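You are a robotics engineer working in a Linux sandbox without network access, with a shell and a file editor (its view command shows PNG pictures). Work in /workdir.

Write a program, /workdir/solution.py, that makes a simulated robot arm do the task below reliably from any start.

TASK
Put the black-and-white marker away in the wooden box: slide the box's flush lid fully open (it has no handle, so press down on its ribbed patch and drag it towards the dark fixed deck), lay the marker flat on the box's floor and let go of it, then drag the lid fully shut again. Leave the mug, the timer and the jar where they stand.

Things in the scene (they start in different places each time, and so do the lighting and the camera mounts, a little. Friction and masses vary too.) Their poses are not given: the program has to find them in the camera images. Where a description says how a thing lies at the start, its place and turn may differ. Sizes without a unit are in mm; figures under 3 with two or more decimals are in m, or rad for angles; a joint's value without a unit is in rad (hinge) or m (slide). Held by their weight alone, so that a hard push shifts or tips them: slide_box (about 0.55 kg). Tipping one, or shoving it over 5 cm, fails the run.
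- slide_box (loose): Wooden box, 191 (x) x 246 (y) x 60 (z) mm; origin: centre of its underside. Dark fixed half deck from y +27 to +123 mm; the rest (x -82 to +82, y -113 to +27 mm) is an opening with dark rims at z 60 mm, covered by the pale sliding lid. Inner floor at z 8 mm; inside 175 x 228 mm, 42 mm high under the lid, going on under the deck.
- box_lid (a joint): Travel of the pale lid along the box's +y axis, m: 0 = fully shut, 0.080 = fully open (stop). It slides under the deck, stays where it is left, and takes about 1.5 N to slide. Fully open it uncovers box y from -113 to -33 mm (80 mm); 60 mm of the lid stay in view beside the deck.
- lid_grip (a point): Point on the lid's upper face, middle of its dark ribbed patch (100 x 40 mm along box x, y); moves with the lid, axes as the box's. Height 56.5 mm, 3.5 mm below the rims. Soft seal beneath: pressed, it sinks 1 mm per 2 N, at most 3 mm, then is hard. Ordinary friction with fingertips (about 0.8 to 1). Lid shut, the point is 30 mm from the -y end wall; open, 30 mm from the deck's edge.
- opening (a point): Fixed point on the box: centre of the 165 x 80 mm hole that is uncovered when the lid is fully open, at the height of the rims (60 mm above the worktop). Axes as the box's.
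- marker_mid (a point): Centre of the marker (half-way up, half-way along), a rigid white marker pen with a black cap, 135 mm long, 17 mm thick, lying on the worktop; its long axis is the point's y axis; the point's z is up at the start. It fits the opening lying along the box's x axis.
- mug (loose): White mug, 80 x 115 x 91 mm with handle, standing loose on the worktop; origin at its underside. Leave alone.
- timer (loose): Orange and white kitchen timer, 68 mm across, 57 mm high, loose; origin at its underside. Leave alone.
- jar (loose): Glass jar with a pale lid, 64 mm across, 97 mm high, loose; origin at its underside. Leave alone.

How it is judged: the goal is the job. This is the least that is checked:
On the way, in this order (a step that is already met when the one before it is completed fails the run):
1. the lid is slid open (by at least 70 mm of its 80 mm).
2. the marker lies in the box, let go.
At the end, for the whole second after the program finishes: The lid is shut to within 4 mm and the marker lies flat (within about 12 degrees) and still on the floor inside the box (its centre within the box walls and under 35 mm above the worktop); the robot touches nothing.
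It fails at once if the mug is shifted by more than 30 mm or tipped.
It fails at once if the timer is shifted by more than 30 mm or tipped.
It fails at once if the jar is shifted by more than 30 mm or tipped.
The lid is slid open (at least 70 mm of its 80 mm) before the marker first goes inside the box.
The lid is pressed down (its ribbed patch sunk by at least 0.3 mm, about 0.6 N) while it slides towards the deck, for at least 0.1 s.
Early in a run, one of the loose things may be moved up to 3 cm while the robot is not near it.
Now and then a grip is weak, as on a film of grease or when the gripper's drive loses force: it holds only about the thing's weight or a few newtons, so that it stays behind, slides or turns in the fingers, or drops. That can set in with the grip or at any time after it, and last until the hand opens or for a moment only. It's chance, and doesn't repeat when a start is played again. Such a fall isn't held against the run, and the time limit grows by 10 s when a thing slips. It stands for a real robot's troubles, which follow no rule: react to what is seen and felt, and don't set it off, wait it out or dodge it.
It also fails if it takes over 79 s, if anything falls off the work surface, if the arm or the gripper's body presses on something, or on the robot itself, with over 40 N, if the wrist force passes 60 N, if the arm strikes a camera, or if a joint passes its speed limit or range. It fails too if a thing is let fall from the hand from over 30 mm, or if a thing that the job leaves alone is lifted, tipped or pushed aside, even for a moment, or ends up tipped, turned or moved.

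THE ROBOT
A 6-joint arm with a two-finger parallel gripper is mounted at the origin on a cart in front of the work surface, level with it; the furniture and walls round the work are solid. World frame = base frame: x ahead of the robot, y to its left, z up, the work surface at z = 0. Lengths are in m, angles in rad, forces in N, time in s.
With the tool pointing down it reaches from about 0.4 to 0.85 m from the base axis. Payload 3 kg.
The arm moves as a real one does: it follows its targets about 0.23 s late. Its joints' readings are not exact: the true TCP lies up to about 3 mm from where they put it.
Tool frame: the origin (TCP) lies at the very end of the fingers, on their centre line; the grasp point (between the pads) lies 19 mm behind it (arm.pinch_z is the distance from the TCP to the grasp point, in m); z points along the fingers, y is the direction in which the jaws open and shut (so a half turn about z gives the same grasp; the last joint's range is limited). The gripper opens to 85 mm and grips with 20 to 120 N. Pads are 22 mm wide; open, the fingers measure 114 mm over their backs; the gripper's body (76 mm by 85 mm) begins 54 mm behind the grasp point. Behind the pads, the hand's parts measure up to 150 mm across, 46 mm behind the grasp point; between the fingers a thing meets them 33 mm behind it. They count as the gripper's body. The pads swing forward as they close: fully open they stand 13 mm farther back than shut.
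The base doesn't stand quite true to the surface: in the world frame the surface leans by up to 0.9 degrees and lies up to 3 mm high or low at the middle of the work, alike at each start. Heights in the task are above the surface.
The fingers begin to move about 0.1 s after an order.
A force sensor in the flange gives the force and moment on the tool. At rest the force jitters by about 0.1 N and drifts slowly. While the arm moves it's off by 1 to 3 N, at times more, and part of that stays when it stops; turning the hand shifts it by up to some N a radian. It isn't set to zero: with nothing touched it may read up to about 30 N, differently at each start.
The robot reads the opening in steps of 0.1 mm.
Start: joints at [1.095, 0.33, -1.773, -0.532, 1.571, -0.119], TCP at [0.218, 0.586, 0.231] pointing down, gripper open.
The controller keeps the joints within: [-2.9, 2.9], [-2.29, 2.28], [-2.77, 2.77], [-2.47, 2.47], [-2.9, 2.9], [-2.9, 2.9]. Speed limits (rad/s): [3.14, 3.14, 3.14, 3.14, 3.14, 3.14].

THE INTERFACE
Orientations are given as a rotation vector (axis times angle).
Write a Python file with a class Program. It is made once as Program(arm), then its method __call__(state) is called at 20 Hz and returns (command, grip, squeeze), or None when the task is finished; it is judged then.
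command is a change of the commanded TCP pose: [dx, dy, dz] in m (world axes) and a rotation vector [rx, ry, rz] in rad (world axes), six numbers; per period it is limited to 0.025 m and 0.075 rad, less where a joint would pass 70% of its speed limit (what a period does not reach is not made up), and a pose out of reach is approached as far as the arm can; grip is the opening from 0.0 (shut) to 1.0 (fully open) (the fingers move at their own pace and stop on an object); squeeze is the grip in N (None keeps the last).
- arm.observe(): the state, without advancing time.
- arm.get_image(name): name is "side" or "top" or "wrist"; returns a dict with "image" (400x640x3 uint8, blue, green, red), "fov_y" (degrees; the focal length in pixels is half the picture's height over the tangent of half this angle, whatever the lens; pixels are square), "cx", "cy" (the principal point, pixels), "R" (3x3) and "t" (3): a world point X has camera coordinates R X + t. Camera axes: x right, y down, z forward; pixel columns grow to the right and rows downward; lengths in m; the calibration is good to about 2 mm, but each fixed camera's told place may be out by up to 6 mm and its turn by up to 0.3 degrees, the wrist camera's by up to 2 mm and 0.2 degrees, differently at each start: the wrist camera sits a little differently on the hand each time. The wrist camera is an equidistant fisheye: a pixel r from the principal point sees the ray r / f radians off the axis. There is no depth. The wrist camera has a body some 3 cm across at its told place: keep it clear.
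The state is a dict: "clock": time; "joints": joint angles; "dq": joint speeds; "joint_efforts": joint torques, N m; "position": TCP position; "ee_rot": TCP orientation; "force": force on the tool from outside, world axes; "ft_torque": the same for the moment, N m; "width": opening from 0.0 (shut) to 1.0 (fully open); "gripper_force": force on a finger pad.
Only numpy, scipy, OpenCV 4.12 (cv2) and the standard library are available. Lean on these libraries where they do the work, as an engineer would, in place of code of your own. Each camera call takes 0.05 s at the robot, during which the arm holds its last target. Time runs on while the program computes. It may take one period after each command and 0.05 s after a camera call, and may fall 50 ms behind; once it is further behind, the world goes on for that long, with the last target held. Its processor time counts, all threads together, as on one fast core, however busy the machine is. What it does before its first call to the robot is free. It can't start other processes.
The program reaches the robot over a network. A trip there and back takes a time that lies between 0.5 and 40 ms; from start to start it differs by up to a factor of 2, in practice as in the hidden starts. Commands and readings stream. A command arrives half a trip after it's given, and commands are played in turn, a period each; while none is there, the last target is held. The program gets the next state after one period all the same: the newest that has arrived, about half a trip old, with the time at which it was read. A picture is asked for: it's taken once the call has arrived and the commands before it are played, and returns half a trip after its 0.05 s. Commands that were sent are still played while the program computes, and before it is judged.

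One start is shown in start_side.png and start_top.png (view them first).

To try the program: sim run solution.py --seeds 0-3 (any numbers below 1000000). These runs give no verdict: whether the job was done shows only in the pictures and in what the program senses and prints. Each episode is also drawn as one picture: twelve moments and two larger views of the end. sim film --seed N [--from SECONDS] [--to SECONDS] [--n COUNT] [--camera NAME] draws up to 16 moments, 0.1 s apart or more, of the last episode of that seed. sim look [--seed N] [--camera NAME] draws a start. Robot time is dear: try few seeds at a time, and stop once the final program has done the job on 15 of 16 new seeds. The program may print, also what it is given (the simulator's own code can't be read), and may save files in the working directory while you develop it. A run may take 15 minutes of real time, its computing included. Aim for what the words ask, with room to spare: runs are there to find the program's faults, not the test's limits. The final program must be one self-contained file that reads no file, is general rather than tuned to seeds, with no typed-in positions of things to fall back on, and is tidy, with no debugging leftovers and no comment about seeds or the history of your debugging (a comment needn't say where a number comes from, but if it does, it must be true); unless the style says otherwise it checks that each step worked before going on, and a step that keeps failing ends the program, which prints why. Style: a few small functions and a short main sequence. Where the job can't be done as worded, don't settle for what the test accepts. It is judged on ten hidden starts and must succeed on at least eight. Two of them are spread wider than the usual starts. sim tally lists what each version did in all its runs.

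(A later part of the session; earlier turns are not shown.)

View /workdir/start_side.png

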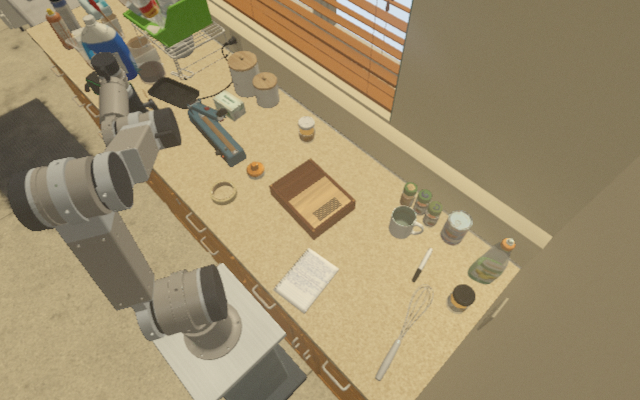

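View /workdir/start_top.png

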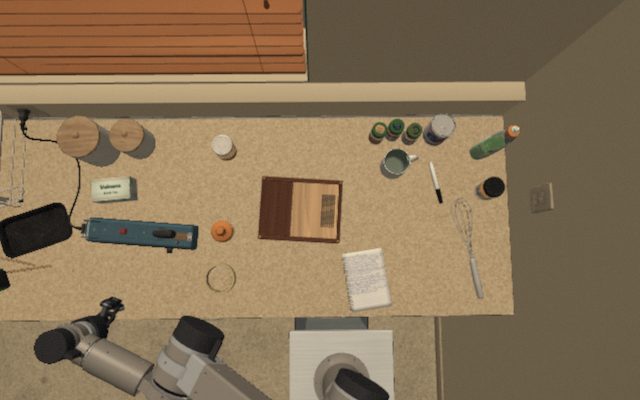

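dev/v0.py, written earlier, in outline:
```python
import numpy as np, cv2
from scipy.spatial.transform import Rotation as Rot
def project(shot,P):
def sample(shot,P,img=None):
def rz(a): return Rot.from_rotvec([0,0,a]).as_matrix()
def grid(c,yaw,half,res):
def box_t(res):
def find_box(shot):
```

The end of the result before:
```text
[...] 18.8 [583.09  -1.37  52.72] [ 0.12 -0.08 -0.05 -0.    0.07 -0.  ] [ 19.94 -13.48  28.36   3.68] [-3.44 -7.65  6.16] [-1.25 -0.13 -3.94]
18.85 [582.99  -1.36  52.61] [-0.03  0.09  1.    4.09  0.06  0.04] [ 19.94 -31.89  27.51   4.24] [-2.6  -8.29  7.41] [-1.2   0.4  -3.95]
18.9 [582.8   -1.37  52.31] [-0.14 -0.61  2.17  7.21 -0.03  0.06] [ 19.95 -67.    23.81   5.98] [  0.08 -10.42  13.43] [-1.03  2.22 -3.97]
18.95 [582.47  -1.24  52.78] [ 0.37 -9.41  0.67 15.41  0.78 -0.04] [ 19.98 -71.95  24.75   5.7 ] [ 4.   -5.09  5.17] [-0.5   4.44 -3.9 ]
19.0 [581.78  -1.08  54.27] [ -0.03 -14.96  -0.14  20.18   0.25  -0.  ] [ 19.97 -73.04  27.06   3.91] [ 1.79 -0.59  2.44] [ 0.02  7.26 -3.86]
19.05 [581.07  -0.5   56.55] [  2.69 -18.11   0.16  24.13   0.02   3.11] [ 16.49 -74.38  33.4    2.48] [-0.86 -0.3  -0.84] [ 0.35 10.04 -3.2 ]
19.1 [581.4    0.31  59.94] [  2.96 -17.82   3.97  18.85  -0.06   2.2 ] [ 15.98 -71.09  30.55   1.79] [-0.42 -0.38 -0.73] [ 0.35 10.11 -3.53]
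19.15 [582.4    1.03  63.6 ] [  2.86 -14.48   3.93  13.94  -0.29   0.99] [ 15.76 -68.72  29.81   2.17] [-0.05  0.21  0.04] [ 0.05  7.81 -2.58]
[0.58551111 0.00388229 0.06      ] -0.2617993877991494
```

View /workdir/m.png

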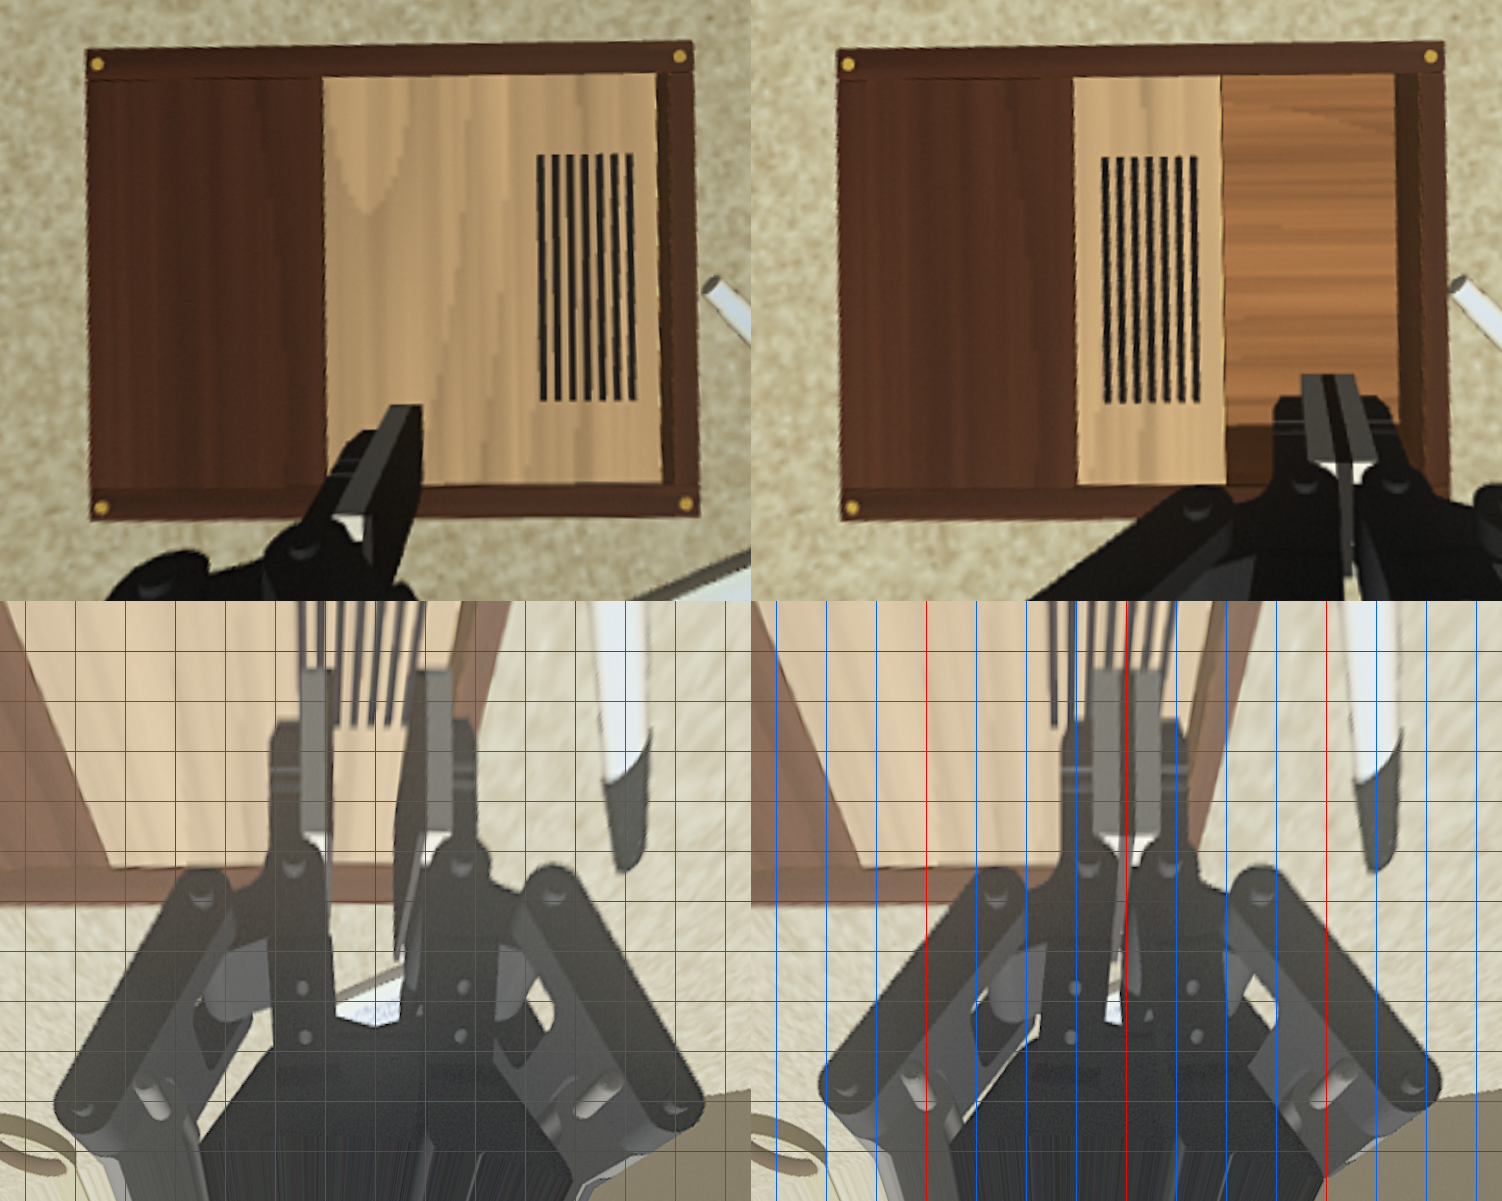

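```bash
cd /workdir; cat > dev/a2.py <<'E'
import sys; sys.path.insert(0,'dev')
from v0 import *
import pickle
log,sh=pickle.load(open('dev/p1.pkl','rb'))
m=find_marker(sh['start','top']); print(m)
rows=[]
def chroma(im):
    l=np.log(im.astype(np.float32)+8); return l[...,0]-.5*(l[...,1]+l[...,2])
for k in('marker','high'):
    g=grid(m[1],m[2]+np.pi/2,(.03,.09),.00025)
    im=sample(sh[k,'wrist'],g); c=chroma(im); c=np.clip(128+300*(c-np.median(c)),0,255).astype(np.uint8)
    rows.append(np.hstack([im,cv2.cvtColor(c,cv2.COLOR_GRAY2BGR)]))
W=rows[0].shape[1]
r=[]
for s in (20,41,11,23,52,16):
    im=cv2.imread(f'dev/looks/top_{s}.png')[110:310,330:490]; c=chroma(im); c=np.clip(128+300*(c-np.median(c)),0,255).astype(np.uint8)
    r.append(np.vstack([im,cv2.cvtColor(c,cv2.COLOR_GRAY2BGR)]))
r=np.hstack(r); r=cv2.resize(r,None,fx=W/r.shape[1],fy=W/r.shape[1],interpolation=cv2.INTER_CUBIC)
cv2.imwrite('m.png',np.vstack(rows+[r[:,:W]]))
E
python3 dev/a2.py
```

View /workdir/m.png

```text
(0.3532066345214844, array([ 0.48360473, -0.1798069 ,  0.0085    ]), np.float64(-2.5830872929516078), 0.21848845481872559)
```

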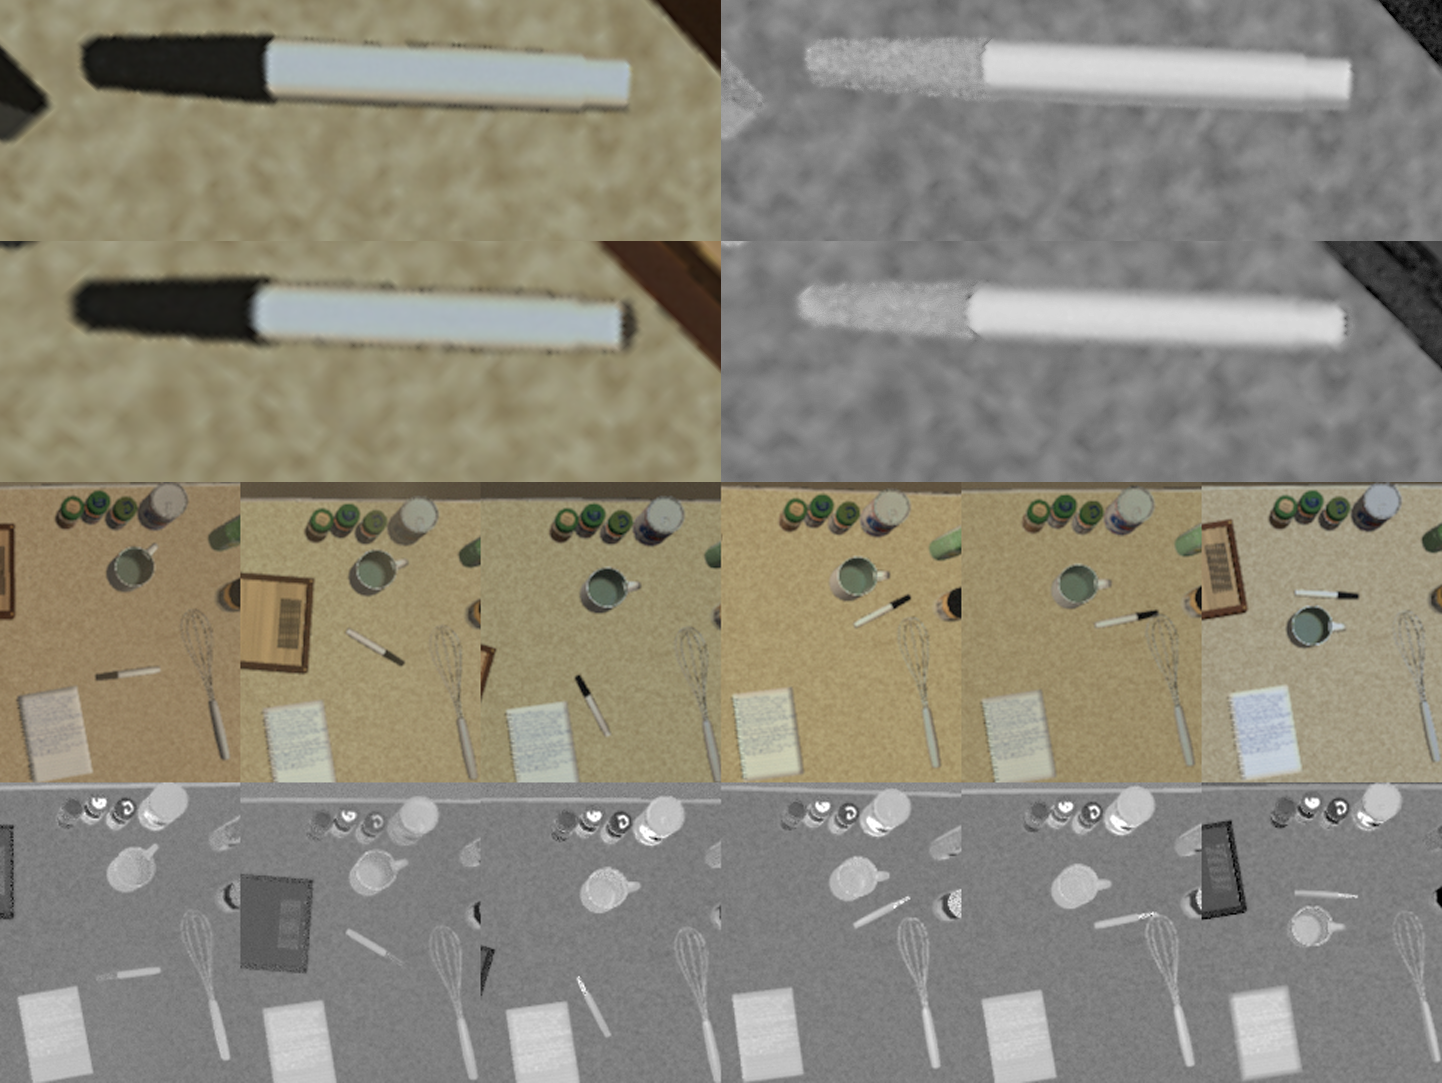

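```bash
cd /workdir; cat > solution.py <<'E'
"""Put the marker away in the sliding-lid box: open the lid, lay the marker in, shut the lid.

The top camera gives rough places, the wrist camera exact ones, and heights are found by touch.
Every step is a generator that yields one command per control period.
"""
from collections import namedtuple
from itertools import product

import cv2
import numpy as np
from scipy.ndimage import gaussian_filter1d
from scipy.optimize import least_squares
from scipy.spatial.transform import Rotation

cv2.setNumThreads(1)

PERIOD = 0.05
UP = np.array([0.0, 0.0, 1.0])
FULL_TURN = np.radians(np.arange(-180, 180, 4))
WORK_CENTRE, WORK_RADIUS = np.array([0.55, 0.0, 0.0]), 0.45     # the part of the worktop searched

# The box, in its own frame.
BOX_X, BOX_Y, RIM_Z, LID_Z, FLOOR_Z = 0.0955, 0.123, 0.060, 0.0565, 0.008
HOLE_X, HOLE_Y, END_WALL_Y, DECK_Y = 0.082, -0.073, -0.113, 0.027
PATCH_Y, LID_TRAVEL, RIB_PITCH = -0.083, 0.080, 0.006
# The marker, along its axis from the middle towards the cap, and the mug.
MARKER_END, CAP_START, MARKER_RADIUS = 0.0675, 0.0215, 0.0085
MUG_RADIUS, MUG_HEIGHT, HANDLE_REACH = 0.040, 0.091, 0.075

# The hand. Its knuckles are as wide as the box's opening, so the marker can only be laid on the
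# floor if it is held by the very tips, and the jaws may open only a little to let it go.
FULL_OPENING, GRASP_OPENING, RELEASE_OPENING = 0.085, 0.028, 0.022
PAD_THICKNESS, TIP_DEPTH = 0.007, 0.003
CAMERA_AHEAD = 0.082
# Slabs round the hand at GRASP_OPENING: distance behind the tips, half size along x and along y.
HAND_SLABS = [(0.002, 0.011, 0.021), (0.014, 0.011, 0.028), (0.030, 0.011, 0.029),
              (0.042, 0.020, 0.030), (0.047, 0.014, 0.045), (0.058, 0.014, 0.050),
              (0.069, 0.014, 0.056), (0.080, 0.014, 0.061), (0.092, 0.014, 0.067),
              (0.073, 0.038, 0.0425), (0.085, 0.038, 0.0425), (0.100, 0.038, 0.0425)]

SQUEEZE, LID_PRESS, TOUCH_FORCE = 30.0, 4.5, 2.5
LOOK_Z, SURVEY_Z, CARRY_Z, TRANSIT_Z = 0.14, 0.17, 0.12, 0.25
TRIES = 3


class Failure(Exception):
    """A step could not be done."""


class Pose(namedtuple("Pose", "origin yaw pitch", defaults=[0.0])):
    """A frame whose x axis is turned by yaw about the vertical and raised by pitch."""

    @property
    def axes(self):
        return Rotation.from_euler("ZY", [self.yaw, -self.pitch]).as_matrix()

    def world(self, points):
        return np.asarray(points) @ self.axes.T + self.origin

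    def local(self, points):
        return (np.asarray(points) - self.origin) @ self.axes


def unit(vectors):
    return vectors / np.linalg.norm(vectors, axis=-1, keepdims=True)


def at_height(point, z):
    return np.array([point[0], point[1], z])


def hand_rotation(yaw, pitch=0.0, roll=0.0):
    """Fingers down, tool x along the given direction, leaning sideways by roll."""
    return Rotation.from_euler("ZYX", [yaw, -pitch, np.pi + roll])


# ---------------------------------------------------------------- vision

class Shot:
    """One calibrated picture, with the channels that the detectors use."""

    def __init__(self, data, fisheye):
        self.R, self.t, self.fisheye = np.array(data["R"]), np.array(data["t"]), fisheye
        self.eye = -self.R.T @ self.t
        self.centre = np.array([data["cx"], data["cy"]])
        image = data["image"].astype(np.float32)
        self.focal = image.shape[0] / 2 / np.tan(np.radians(data["fov_y"]) / 2)
        logs = np.log(image + 8)
        self.blue = np.ascontiguousarray(image[..., 0])
        self.light = logs.mean(axis=2)
        self.cool = logs[..., 0] - logs[..., 1:].mean(axis=2)     # high on white, low on wood
        self.green = logs[..., 1] - logs[..., 2]

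    def project(self, points):
        ray = points @ self.R.T + self.t
        off_axis = np.hypot(ray[..., 0], ray[..., 1]) + 1e-9
        scale = np.arctan2(off_axis, ray[..., 2]) / off_axis if self.fisheye else 1 / ray[..., 2]
        return self.centre + self.focal * scale[..., None] * ray[..., :2]

    def sample(self, channel, points):
        pixels = self.project(points).astype(np.float32)
        return cv2.remap(channel, pixels, None, cv2.INTER_LINEAR, borderMode=cv2.BORDER_REPLICATE)


def grid(half_x, half_y, step):
    """Points of the plane z = 0; rows run along x, columns along y."""
    x, y = (np.arange(-round(h / step), round(h / step) + 1) * step for h in (half_x, half_y))
    return np.stack(np.meshgrid(x, y, [0.0], indexing="ij"), axis=-1)[:, :, 0]


def search(shot, channels, score, centre, radius, size, step, yaws):
    """Best (score, pose) of a thing of half size `size` lying level within radius of centre.

    score maps plan views of the channels, turned so that the thing's x runs down the rows, to a
    score for each cell.
    """
    cells = grid(radius + size, radius + size, step)
    plans = [shot.sample(channel, cells + centre) for channel in channels]
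    outside = np.linalg.norm(cells, axis=-1) > radius
    middle = (len(cells) // 2,) * 2
    best = (-np.inf, None)
    for yaw in yaws:
        turn = cv2.getRotationMatrix2D(middle, -np.degrees(yaw), 1)
        scores = score(*(cv2.warpAffine(plan, turn, plan.shape) for plan in plans))
        scores[outside] = -np.inf
        cell = np.unravel_index(scores.argmax(), scores.shape)
        if scores[cell] > best[0]:
            best = (scores[cell], Pose(Pose(centre, yaw).world(cells[cell]), yaw))
    return best


def correlate(plan, template):
    rows, columns = (n // 2 for n in template.shape)
    scores = cv2.matchTemplate(plan, template.astype(np.float32), cv2.TM_CCOEFF_NORMED)
    return np.pad(scores, ((rows, rows), (columns, columns)))


def fit_edges(edges, values, slack, shots):
    """Adjust values until the model's edges lie on those in the shots.

    edges(values, shot) gives points on the edges and normals from their dark to their bright side;
    slack is how far each value may plausibly be out. Also returns the share of edge points found.
    """
    start = values = np.array(values, float)
    for reach in (0.012, 0.007, 0.004, 0.002):
        steps = np.arange(-reach, reach, 0.0002)
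        found = []
        for shot in shots:
            points, normals = edges(values, shot)
            profiles = shot.sample(shot.blue, points[:, None] + steps[:, None] * normals[:, None])
            slopes = gaussian_filter1d(profiles, 3, axis=1, order=1)
            hits = shot.project(points + steps[slopes.argmax(axis=1), None] * normals)
            across = unit(shot.project(points + 0.001 * normals) - shot.project(points))
            found.append((shot, hits, across, slopes.max(axis=1) > 0.015 * np.median(shot.blue)))

        def misses(trial):
            return np.concatenate(
                [((shot.project(edges(trial, shot)[0]) - hits) * across).sum(axis=1)[clear]
                 for shot, hits, across, clear in found] + [(trial - start) / slack])

        result = least_squares(misses, values, loss="cauchy", f_scale=250 * reach,
                               x_scale=slack, max_nfev=10)
        values = result.x
    return values, np.sum(abs(result.fun[:-len(values)]) < 1.5) / (len(points) * len(shots))


def find_box(shot, centre, radius, yaws):
    """Rough pose of the box from the dark frame and deck, which look alike open or shut."""
    step = 0.005
    x, y, _ = np.moveaxis(grid(BOX_X + 0.015, BOX_Y + 0.015, step), -1, 0)
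    template = np.where((abs(x) < BOX_X) & (abs(y) < BOX_Y), 0.0, 1.0)
    template[(abs(x) < HOLE_X) & (END_WALL_Y < y) & (y < DECK_Y)] = 0.75
    score, pose = search(shot, [cv2.blur(shot.light, (3, 3))], lambda p: correlate(p, template),
                         at_height(centre, RIM_Z), radius, 0.18, step, yaws)
    return Pose(at_height(pose.origin, 0.0), pose.yaw) if score > 0.4 else None


def box_edges(values, shot):
    lines = [((-0.09, side * BOX_Y, RIM_Z), (0.09, side * BOX_Y, RIM_Z), (0, side, 0))
             for side in (-1, 1)]
    lines.append(((-0.075, DECK_Y, LID_Z), (0.075, DECK_Y, LID_Z), (0, -1, 0)))
    for side in (-1, 1):
        lines.append(((side * BOX_X, -0.115, RIM_Z), (side * BOX_X, 0.115, RIM_Z), (side, 0, 0)))
    points = np.concatenate([np.linspace(a, b, 24) for a, b, _ in lines])
    normals = np.repeat([normal for _, _, normal in lines], 24, axis=0)
    box = Pose(values[:3], values[3])
    return box.world(points), normals @ box.axes.T


def measure_box(shot, rough):
    """Exact pose of the box in a wrist shot taken from above it, or None."""
    box = find_box(shot, rough.origin, 0.05, rough.yaw + np.radians(np.arange(-20, 21, 2)))
    if box is None:
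        return None
    values, share = fit_edges(box_edges, [*box.origin, box.yaw], [0.01, 0.01, 0.005, 0.05], [shot])
    return Pose(values[:3], values[3]) if share > 0.55 else None


def lid_travel(shot, box):
    """How far the lid is open, from where its seven dark ribs are."""
    step = 0.00025
    ribs = grid(0, 0.026, step)[0, :, 1]
    template = (abs(ribs) > 3.25 * RIB_PITCH) | (np.cos(2 * np.pi * ribs / RIB_PITCH) < 0)
    strip = grid(0.02, 0.075, step)[::8] + [0.02, PATCH_Y + LID_TRAVEL / 2, LID_Z]
    profile = shot.sample(shot.blue, box.world(strip)).mean(axis=0, keepdims=True)
    return strip[0, correlate(profile, template[None]).argmax(), 1] - PATCH_Y


def find_marker(shot, centre, radius, heights):
    """Rough pose of the marker (x towards its cap): a narrow white bar with a black end."""
    step = 0.003

    def score(cool, light):
        cool, light = (cv2.blur(plan, (3, 9)) for plan in (cool, light))
        bar = cool - np.maximum(np.roll(cool, 5, axis=1), np.roll(cool, -5, axis=1))
        white = np.minimum(np.roll(bar, 17, axis=0), np.roll(bar, -2, axis=0))
        cap = np.maximum(np.roll(light, -12, axis=0), np.roll(light, -17, axis=0))
        body = np.minimum(np.roll(light, 17, axis=0), np.roll(light, -2, axis=0))
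        return np.sqrt(np.clip(white, 0, 0.3) * np.clip(body - cap, 0, 2)) * (white > 0.08)

    best, pose = max((search(shot, [shot.cool, shot.light], score, at_height(centre, z), radius,
                             0.08, step, FULL_TURN) for z in heights), key=lambda hit: hit[0])
    return pose if best > 0.25 else None


def marker_edges(values, shot):
    marker = Pose(values[:3], *values[3:])
    axis = marker.axes[:, 0]
    side = unit(np.cross(axis, shot.eye - marker.origin))
    facing = np.cross(side, axis)
    along = np.r_[np.linspace(-0.052, 0.016, 12), np.linspace(0.026, 0.060, 10)][:, None]
    radius = np.interp(along, [CAP_START, MARKER_END], [0.008, 0.006])
    bright = np.where(along > CAP_START, side, -side)
    points = [along * axis + radius * side, along * axis - radius * side]
    normals = [bright, -bright]
    for place, normal in ((-MARKER_END, axis), (CAP_START, -axis)):
        points.append(place * axis + 0.0065 * facing + np.linspace(-0.003, 0.003, 4)[:, None] * side)
        normals.append(np.tile(normal, (4, 1)))
    return np.concatenate(points) + marker.origin, np.concatenate(normals)


def measure_marker(shots, rough):
    """Exact pose of the marker in wrist shots taken from different places, or None."""
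    values, slack = [*rough.origin, rough.yaw, 0.0], [0.02, 0.02, 0.02, 0.2, 0.2]
    for count in range(1, len(shots) + 1):
        values, share = fit_edges(marker_edges, values, slack, shots[:count])
    return Pose(values[:3], *values[3:]) if share > 0.45 else None


def find_mug(shot, centre, radius):
    """(score, middle of the rim) of the mug: a white ring round a grey-green inside."""
    step = 0.002
    distance = np.linalg.norm(grid(0.05, 0.05, step), axis=-1)
    rim = np.exp(-((distance - MUG_RADIUS + 0.002) / 0.003) ** 2) - 0.6 * (distance < 0.035)

    def score(light, green):
        return correlate(light, rim) + correlate(green, distance < 0.036)

    best, pose = search(shot, [shot.light, shot.green], score, at_height(centre, MUG_HEIGHT),
                        radius, 0.055, step, [0.0])
    return best, pose.origin


def handle_direction(shot, rim):
    """Yaw of the mug's handle: a short white spoke outside the rim."""
    spoke = grid(0.008, 0, 0.002)[:, 0] + [0.054, 0, -0.012]
    points = np.array([Pose(rim, yaw).world(spoke) for yaw in FULL_TURN])
    white = (shot.sample(shot.cool, points) + shot.sample(shot.light, points)).mean(axis=1)
    return FULL_TURN[np.argmax(white - np.maximum(np.roll(white, 4), np.roll(white, -4)))]


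# ---------------------------------------------------------------- grasp planning

def block_distance(points, low, high):
    """Signed distance from points to an axis-aligned block."""
    out = np.maximum(np.subtract(low, points), np.subtract(points, high))
    return np.linalg.norm(np.maximum(out, 0), axis=1) + np.minimum(out.max(axis=1), 0)


def clearance(points, box, mug):
    """Least distance from points to the open box and to the mug."""
    p, q = box.local(points), mug.local(points)
    solid = block_distance(p, [-BOX_X, -BOX_Y, -1], [BOX_X, BOX_Y, RIM_Z])
    hole = block_distance(p, [-HOLE_X, END_WALL_Y, FLOOR_Z], [HOLE_X, END_WALL_Y + LID_TRAVEL, 1])
    cup = np.maximum(np.hypot(q[:, 0], q[:, 1]) - MUG_RADIUS, q[:, 2])
    handle = block_distance(q, [0, -0.01, -1], [HANDLE_REACH, 0.01, -0.005])
    return min(np.maximum(solid, -hole).min(), cup.min(), handle.min())


def choose_grasp(marker, box, mug):
    """(grasp point, hand rotation, lean) that keeps the hand clear, as central and upright as it can."""
    outline = [(x, y) for x, y in product(np.linspace(-1, 1, 7), repeat=2) if 1 in (abs(x), abs(y))]
    hand = np.array([(x * half_x, y * half_y, TIP_DEPTH - back)
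                     for back, half_x, half_y in HAND_SLABS for x, y in outline])
    # Of the two equal hand turns, take the one that keeps the last joint well within its range.
    ahead = np.cos(marker.yaw - np.arctan2(marker.origin[1], marker.origin[0]) - 0.85) > 0
    yaw, pitch = (marker.yaw, marker.pitch) if ahead else (marker.yaw + np.pi, -marker.pitch)
    options = []
    for shift, roll in product(np.arange(-0.045, 0.021, 0.005), np.radians([0, -8, 8, -15, 15])):
        point, rotation = marker.world([shift, 0, 0]), hand_rotation(yaw, pitch, roll)
        room = clearance(rotation.apply(hand) + point, box, mug)
        merit = min(room, 0.012) - 0.1 * abs(shift) - 0.012 * abs(roll)
        options.append((merit, room, point, rotation, abs(roll)))
    _, room, *grasp = max(options, key=lambda option: option[0])
    return grasp if room > 0 else None
E
cat > dev/t1.py <<'E'
import sys; sys.path.insert(0,'.')
from solution import *
import solution as S, pickle, time, glob
np.set_printoptions(precision=4,suppress=True,linewidth=200)
log,sh=pickle.load(open('dev/p1.pkl','rb'))
top=Shot(sh['start','top'],False)
t=time.process_time(); b=find_box(top,WORK_CENTRE,WORK_RADIUS,FULL_TURN); print(b,time.process_time()-t)
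fe=S.fit_edges
def f(*a):
    r=fe(*a); print('   share',r[1]); return r
S.fit_edges=f
for k in ('high','mid','g0','low','open','open_low'):
    w=Shot(sh[k,'wrist'],True); t=time.process_time(); bb=measure_box(w,b); print(k,bb,bb and lid_travel(w,bb),time.process_time()-t)
t=time.process_time(); m=find_marker(top,WORK_CENTRE,WORK_RADIUS,[.0085]); print(m,time.process_time()-t)
ws=[Shot(sh[k,'wrist'],True) for k in('marker','high')]
t=time.process_time(); m=find_marker(ws[0],m.origin,.12,[.0085,.04,.066]); print(m,time.process_time()-t)
t=time.process_time(); print(measure_marker(ws,m),time.process_time()-t)
s,r=find_mug(top,WORK_CENTRE,WORK_RADIUS); print(s,r)
for k in ('high','mid','marker','low'): print(k,find_mug(Shot(sh[k,'wrist'],True),r,.05))
d=dict(sh['start','top']); ims=[]
se=S.search; last=[]
def g(*a):
    r=se(*a); last.append(round(float(r[0]),2)); return r
S.search=g
cl=S.clearance
for s in range(54):
    d['image']=im=cv2.imread(f'dev/looks/top_{s}.png'); top=Shot(d,False); last.clear()
    b=find_box(top,WORK_CENTRE,WORK_RADIUS,FULL_TURN); m=find_marker(top,WORK_CENTRE,WORK_RADIUS,[.0085]); sc,r=find_mug(top,WORK_CENTRE,WORK_RADIUS); mug=Pose(r,handle_direction(top,r))
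    gr=choose_grasp(m,b,mug)
    info=None
    if gr:
        outline = [(x, y) for x, y in product(np.linspace(-1, 1, 7), repeat=2) if 1 in (abs(x), abs(y))]
        hand = np.array([(x * hx, y * hy, TIP_DEPTH - back) for back, hx, hy in HAND_SLABS for x, y in outline])
        info=round(m.local(gr[0])[0]*1e3),round(np.degrees(gr[2])),round(1e3*cl(gr[1].apply(hand)+gr[0],b,mug))
    print(s,last,m.origin[:2],round(np.degrees(mug.yaw)),m.local(r)[:2],info)
    im=im.copy()
    for P,c in ((m.world([[0,0,0],[.07,0,0]]),(0,0,255)),(mug.world([[0,0,0],[.075,0,0]]),(255,0,0)),(b.world([[0,0,.06],[0,-.12,.06]]),(0,255,0))):
        u=top.project(P).round().astype(int); cv2.line(im,tuple(u[0]),tuple(u[1]),c,1)
    ims.append(im[110:300,290:490])
cv2.imwrite('m.png',np.vstack([np.hstack(ims[i:i+9]) for i in range(0,54,9)]))
E
python3 dev/t1.py
```

View /workdir/m.png

```text
Pose(origin=array([0.583 , 0.0061, 0.    ]), yaw=np.float64(-0.2792526803190927), pitch=0.0) 0.26370802000000015
   share 1.0
high Pose(origin=array([ 0.5898, -0.0036, -0.0023]), yaw=np.float64(-0.24998859696903963), pitch=0.0) 0.00424999999999999 0.14423213099999987
   share 0.9666666666666667
mid Pose(origin=array([ 0.5908, -0.0037, -0.0027]), yaw=np.float64(-0.2487922179344818), pitch=0.0) 0.00424999999999999 0.1626079899999997
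   share 0.8833333333333333
g0 Pose(origin=array([ 0.5908, -0.0038, -0.0027]), yaw=np.float64(-0.24832069102868493), pitch=0.0) 0.00424999999999999 0.15777975999999994
   share 0.6166666666666667
low Pose(origin=array([ 0.5914, -0.0039, -0.0029]), yaw=np.float64(-0.24684537203473078), pitch=0.0) 0.00424999999999999 0.17855997000000023
   share 0.85
open Pose(origin=array([ 0.5908, -0.0038, -0.0029]), yaw=np.float64(-0.24848101618903093), pitch=0.0) 0.0805 0.15429358999999998
open_low None None 0.03508363999999986
Pose(origin=array([ 0.482 , -0.1789,  0.0085]), yaw=np.float64(-2.652900463031381), pitch=0.0) 0.6216680700000001
Pose(origin=array([ 0.4764, -0.1683,  0.0085]), yaw=np.float64(-2.652900463031381), pitch=0.0) 0.29853387899999984
   share 0.7692307692307693
   share 0.7884615384615384
Pose(origin=array([ 0.4778, -0.1709,  0.0098]), yaw=np.float64(-2.6410354302009567), pitch=np.float64(0.015509436668742231)) 0.39606319600000006
1.3993511 [ 0.636 -0.238  0.091]
high (np.float32(1.3409061), array([ 0.642, -0.248,  0.091]))
mid (np.float32(1.3997282), array([ 0.642, -0.246,  0.091]))
marker (np.float32(0.8241612), array([ 0.64 , -0.244,  0.091]))
low (np.float32(1.0380508), array([ 0.64 , -0.244,  0.091]))
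0 [0.9, 0.53, 1.42] [ 0.4713 -0.1557] -104 [-0.1192 -0.1544] (0, 0, 72)
1 [0.92, 0.52, 1.34] [ 0.6138 -0.2816] -80 [-0.005  -0.1007] (0, 8, 11)
2 [0.89, 0.44, 1.44] [ 0.5065 -0.2255] -88 [-0.0308 -0.1513] (0, 0, 46)
3 [0.89, 0.54, 1.41] [ 0.4699 -0.2313] -60 [ 0.0045 -0.2041] (0, 0, 60)
4 [0.9, 0.55, 1.4] [ 0.482  -0.1789] -88 [-0.1082  0.1245] (0, 0, 32)
5 [0.86, 0.55, 1.38] [ 0.4019 -0.1943] -92 [ 0.2191 -0.0867] (0, 0, 146)
6 [0.88, 0.43, 1.38] [ 0.4341 -0.2793] -72 [-0.0165  0.2122] (0, 0, 105)
7 [0.88, 0.55, 1.37] [ 0.4999 -0.2407] -72 [-0.1794  0.0027] (0, 0, 101)
8 [0.9, 0.46, 1.39] [ 0.4317 -0.2809] -104 [0.0022 0.2213] (0, 0, 114)
9 [0.89, 0.57, 1.44] [ 0.5499 -0.2594] -108 [ 0.0509 -0.1074] (0, 0, 15)
10 [0.89, 0.43, 1.44] [ 0.5094 -0.2707] -96 [-0.157   0.0927] (0, 0, 71)
11 [0.9, 0.51, 1.42] [ 0.3805 -0.1871] -84 [ 0.2022 -0.1151] (0, 0, 140)
12 [0.88, 0.51, 1.43] [ 0.4693 -0.2877] -92 [-0.1615  0.1015] (0, 0, 90)
13 [0.89, 0.42, 1.31] [ 0.5383 -0.2552] -60 [-0.0528  0.147 ] (0, 0, 49)
14 [0.91, 0.55, 1.39] [ 0.5503 -0.1731] -108 [ 0.0352 -0.1035] (0, 8, 15)
15 [0.92, 0.44, 1.26] [ 0.4359 -0.2916] -48 [-0.2132 -0.094 ] (0, 0, 130)
16 [0.86, 0.49, 1.39] [ 0.6077 -0.2263] -92 [-0.0427 -0.0745] (10, 15, 13)
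17 [0.91, 0.31, 1.2] [ 0.5768 -0.3383] -76 [ 0.0783 -0.114 ] (0, 0, 40)
18 [0.87, 0.53, 1.44] [ 0.5435 -0.2779] -56 [-0.0766  0.0816] (0, 0, 15)
19 [0.89, 0.38, 1.4] [ 0.4743 -0.1552] -76 [-0.0731  0.1313] (0, 0, 47)
20 [0.89, 0.37, 1.3] [ 0.4437 -0.2223] -48 [-0.0292 -0.2044] (0, 0, 98)
21 [0.86, 0.52, 1.39] [ 0.495  -0.2513] -80 [-0.0778 -0.0908] (0, 0, 23)
22 [0.88, 0.52, 1.43] [ 0.5362 -0.2384] -76 [0.0621 0.0877] (-5, 0, 14)
23 [0.91, 0.55, 1.52] [ 0.5712 -0.2967] -88 [-0.0333  0.0839] (5, 15, 11)
24 [0.89, 0.53, 1.34] [ 0.5549 -0.243 ] -68 [-0.0254 -0.1143] (10, 0, 12)
25 [0.89, 0.44, 1.39] [ 0.5656 -0.2894] -84 [-0.0464 -0.1032] (5, 0, 12)
26 [0.9, 0.48, 1.43] [ 0.4231 -0.2259] -100 [-0.2081 -0.051 ] (10, 0, 15)
27 [0.84, 0.48, 1.45] [ 0.4069 -0.2534] -88 [-0.2239 -0.0043] (0, 0, 146)
28 [0.93, 0.52, 1.42] [ 0.4696 -0.2816] -44 [-0.0227  0.1778] (0, 0, 71)
29 [0.9, 0.47, 1.39] [ 0.5471 -0.2628] -60 [-0.0453  0.0767] (5, 15, 12)
30 [0.9, 0.51, 1.42] [ 0.6112 -0.1674] -56 [-0.0433  0.0756] (10, 15, 14)
31 [0.89, 0.48, 1.37] [ 0.4026 -0.2873] -72 [-0.27   -0.0139] (0, 0, 192)
32 [0.88, 0.58, 1.4] [ 0.4107 -0.2774] -76 [-0.2189  0.127 ] (0, 0, 106)
33 [0.88, 0.51, 1.43] [ 0.3342 -0.267 ] -60 [0.2103 0.1872] (0, 0, 185)
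34 [0.91, 0.3, 1.27] [ 0.396 -0.229] -76 [-0.131   0.2361] (0, 0, 166)
35 [0.9, 0.34, 1.33] [ 0.5128 -0.2213] -80 [ 0.0495 -0.1093] (0, 0, 15)
36 [0.87, 0.46, 1.33] [ 0.487  -0.3012] -72 [-0.03    0.1706] (0, 0, 65)
37 [0.87, 0.58, 1.42] [ 0.5404 -0.3158] -60 [0.0682 0.1331] (0, 0, 45)
38 [0.92, 0.47, 1.34] [ 0.424  -0.3193] -92 [ 0.2207 -0.0091] (0, 0, 134)
39 [0.89, 0.57, 1.43] [ 0.5763 -0.2767] -84 [-0.013  -0.1084] (0, 8, 15)
40 [0.89, 0.43, 1.34] [ 0.4642 -0.3091] -108 [-0.1546 -0.0773] (0, 0, 82)
41 [0.84, 0.39, 1.2] [ 0.4971 -0.2393] -76 [-0.0893  0.1193] (0, 0, 52)
42 [0.88, 0.46, 1.37] [ 0.3648 -0.2463] -72 [-0.0949 -0.2304] (0, 0, 142)
43 [0.9, 0.42, 1.38] [ 0.5926 -0.2035] -92 [ 0.097  -0.0697] (0, 0, 25)
44 [0.91, 0.44, 1.42] [ 0.5847 -0.3294] -64 [0.0209 0.0973] (0, 15, 19)
45 [0.88, 0.54, 1.42] [ 0.4016 -0.2077] -60 [0.2133 0.0757] (0, 0, 138)
46 [0.9, 0.28, 1.37] [ 0.3996 -0.2665] -96 [-0.1391  0.2319] (0, 0, 167)
47 [0.91, 0.56, 1.38] [ 0.571  -0.2762] -60 [-0.0032  0.0994] (0, 15, 20)
48 [0.86, 0.41, 1.39] [ 0.5855 -0.1724] -92 [0.0386 0.0804] (-35, 0, 12)
49 [0.89, 0.43, 1.36] [ 0.4348 -0.2166] -52 [0.2103 0.0256] (0, 0, 132)
50 [0.87, 0.51, 1.49] [ 0.5131 -0.2359] -84 [-0.0388 -0.0935] (20, 0, 12)
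51 [0.91, 0.57, 1.41] [ 0.4894 -0.1552] -72 [0.0515 0.1349] (0, 0, 38)
52 [0.87, 0.57, 1.58] [ 0.5548 -0.3038] -88 [-0.0991  0.0816] (0, 0, 12)
53 [0.89, 0.53, 1.39] [ 0.4669 -0.2   ] -80 [-0.0399 -0.1519] (0, 0, 49)
```

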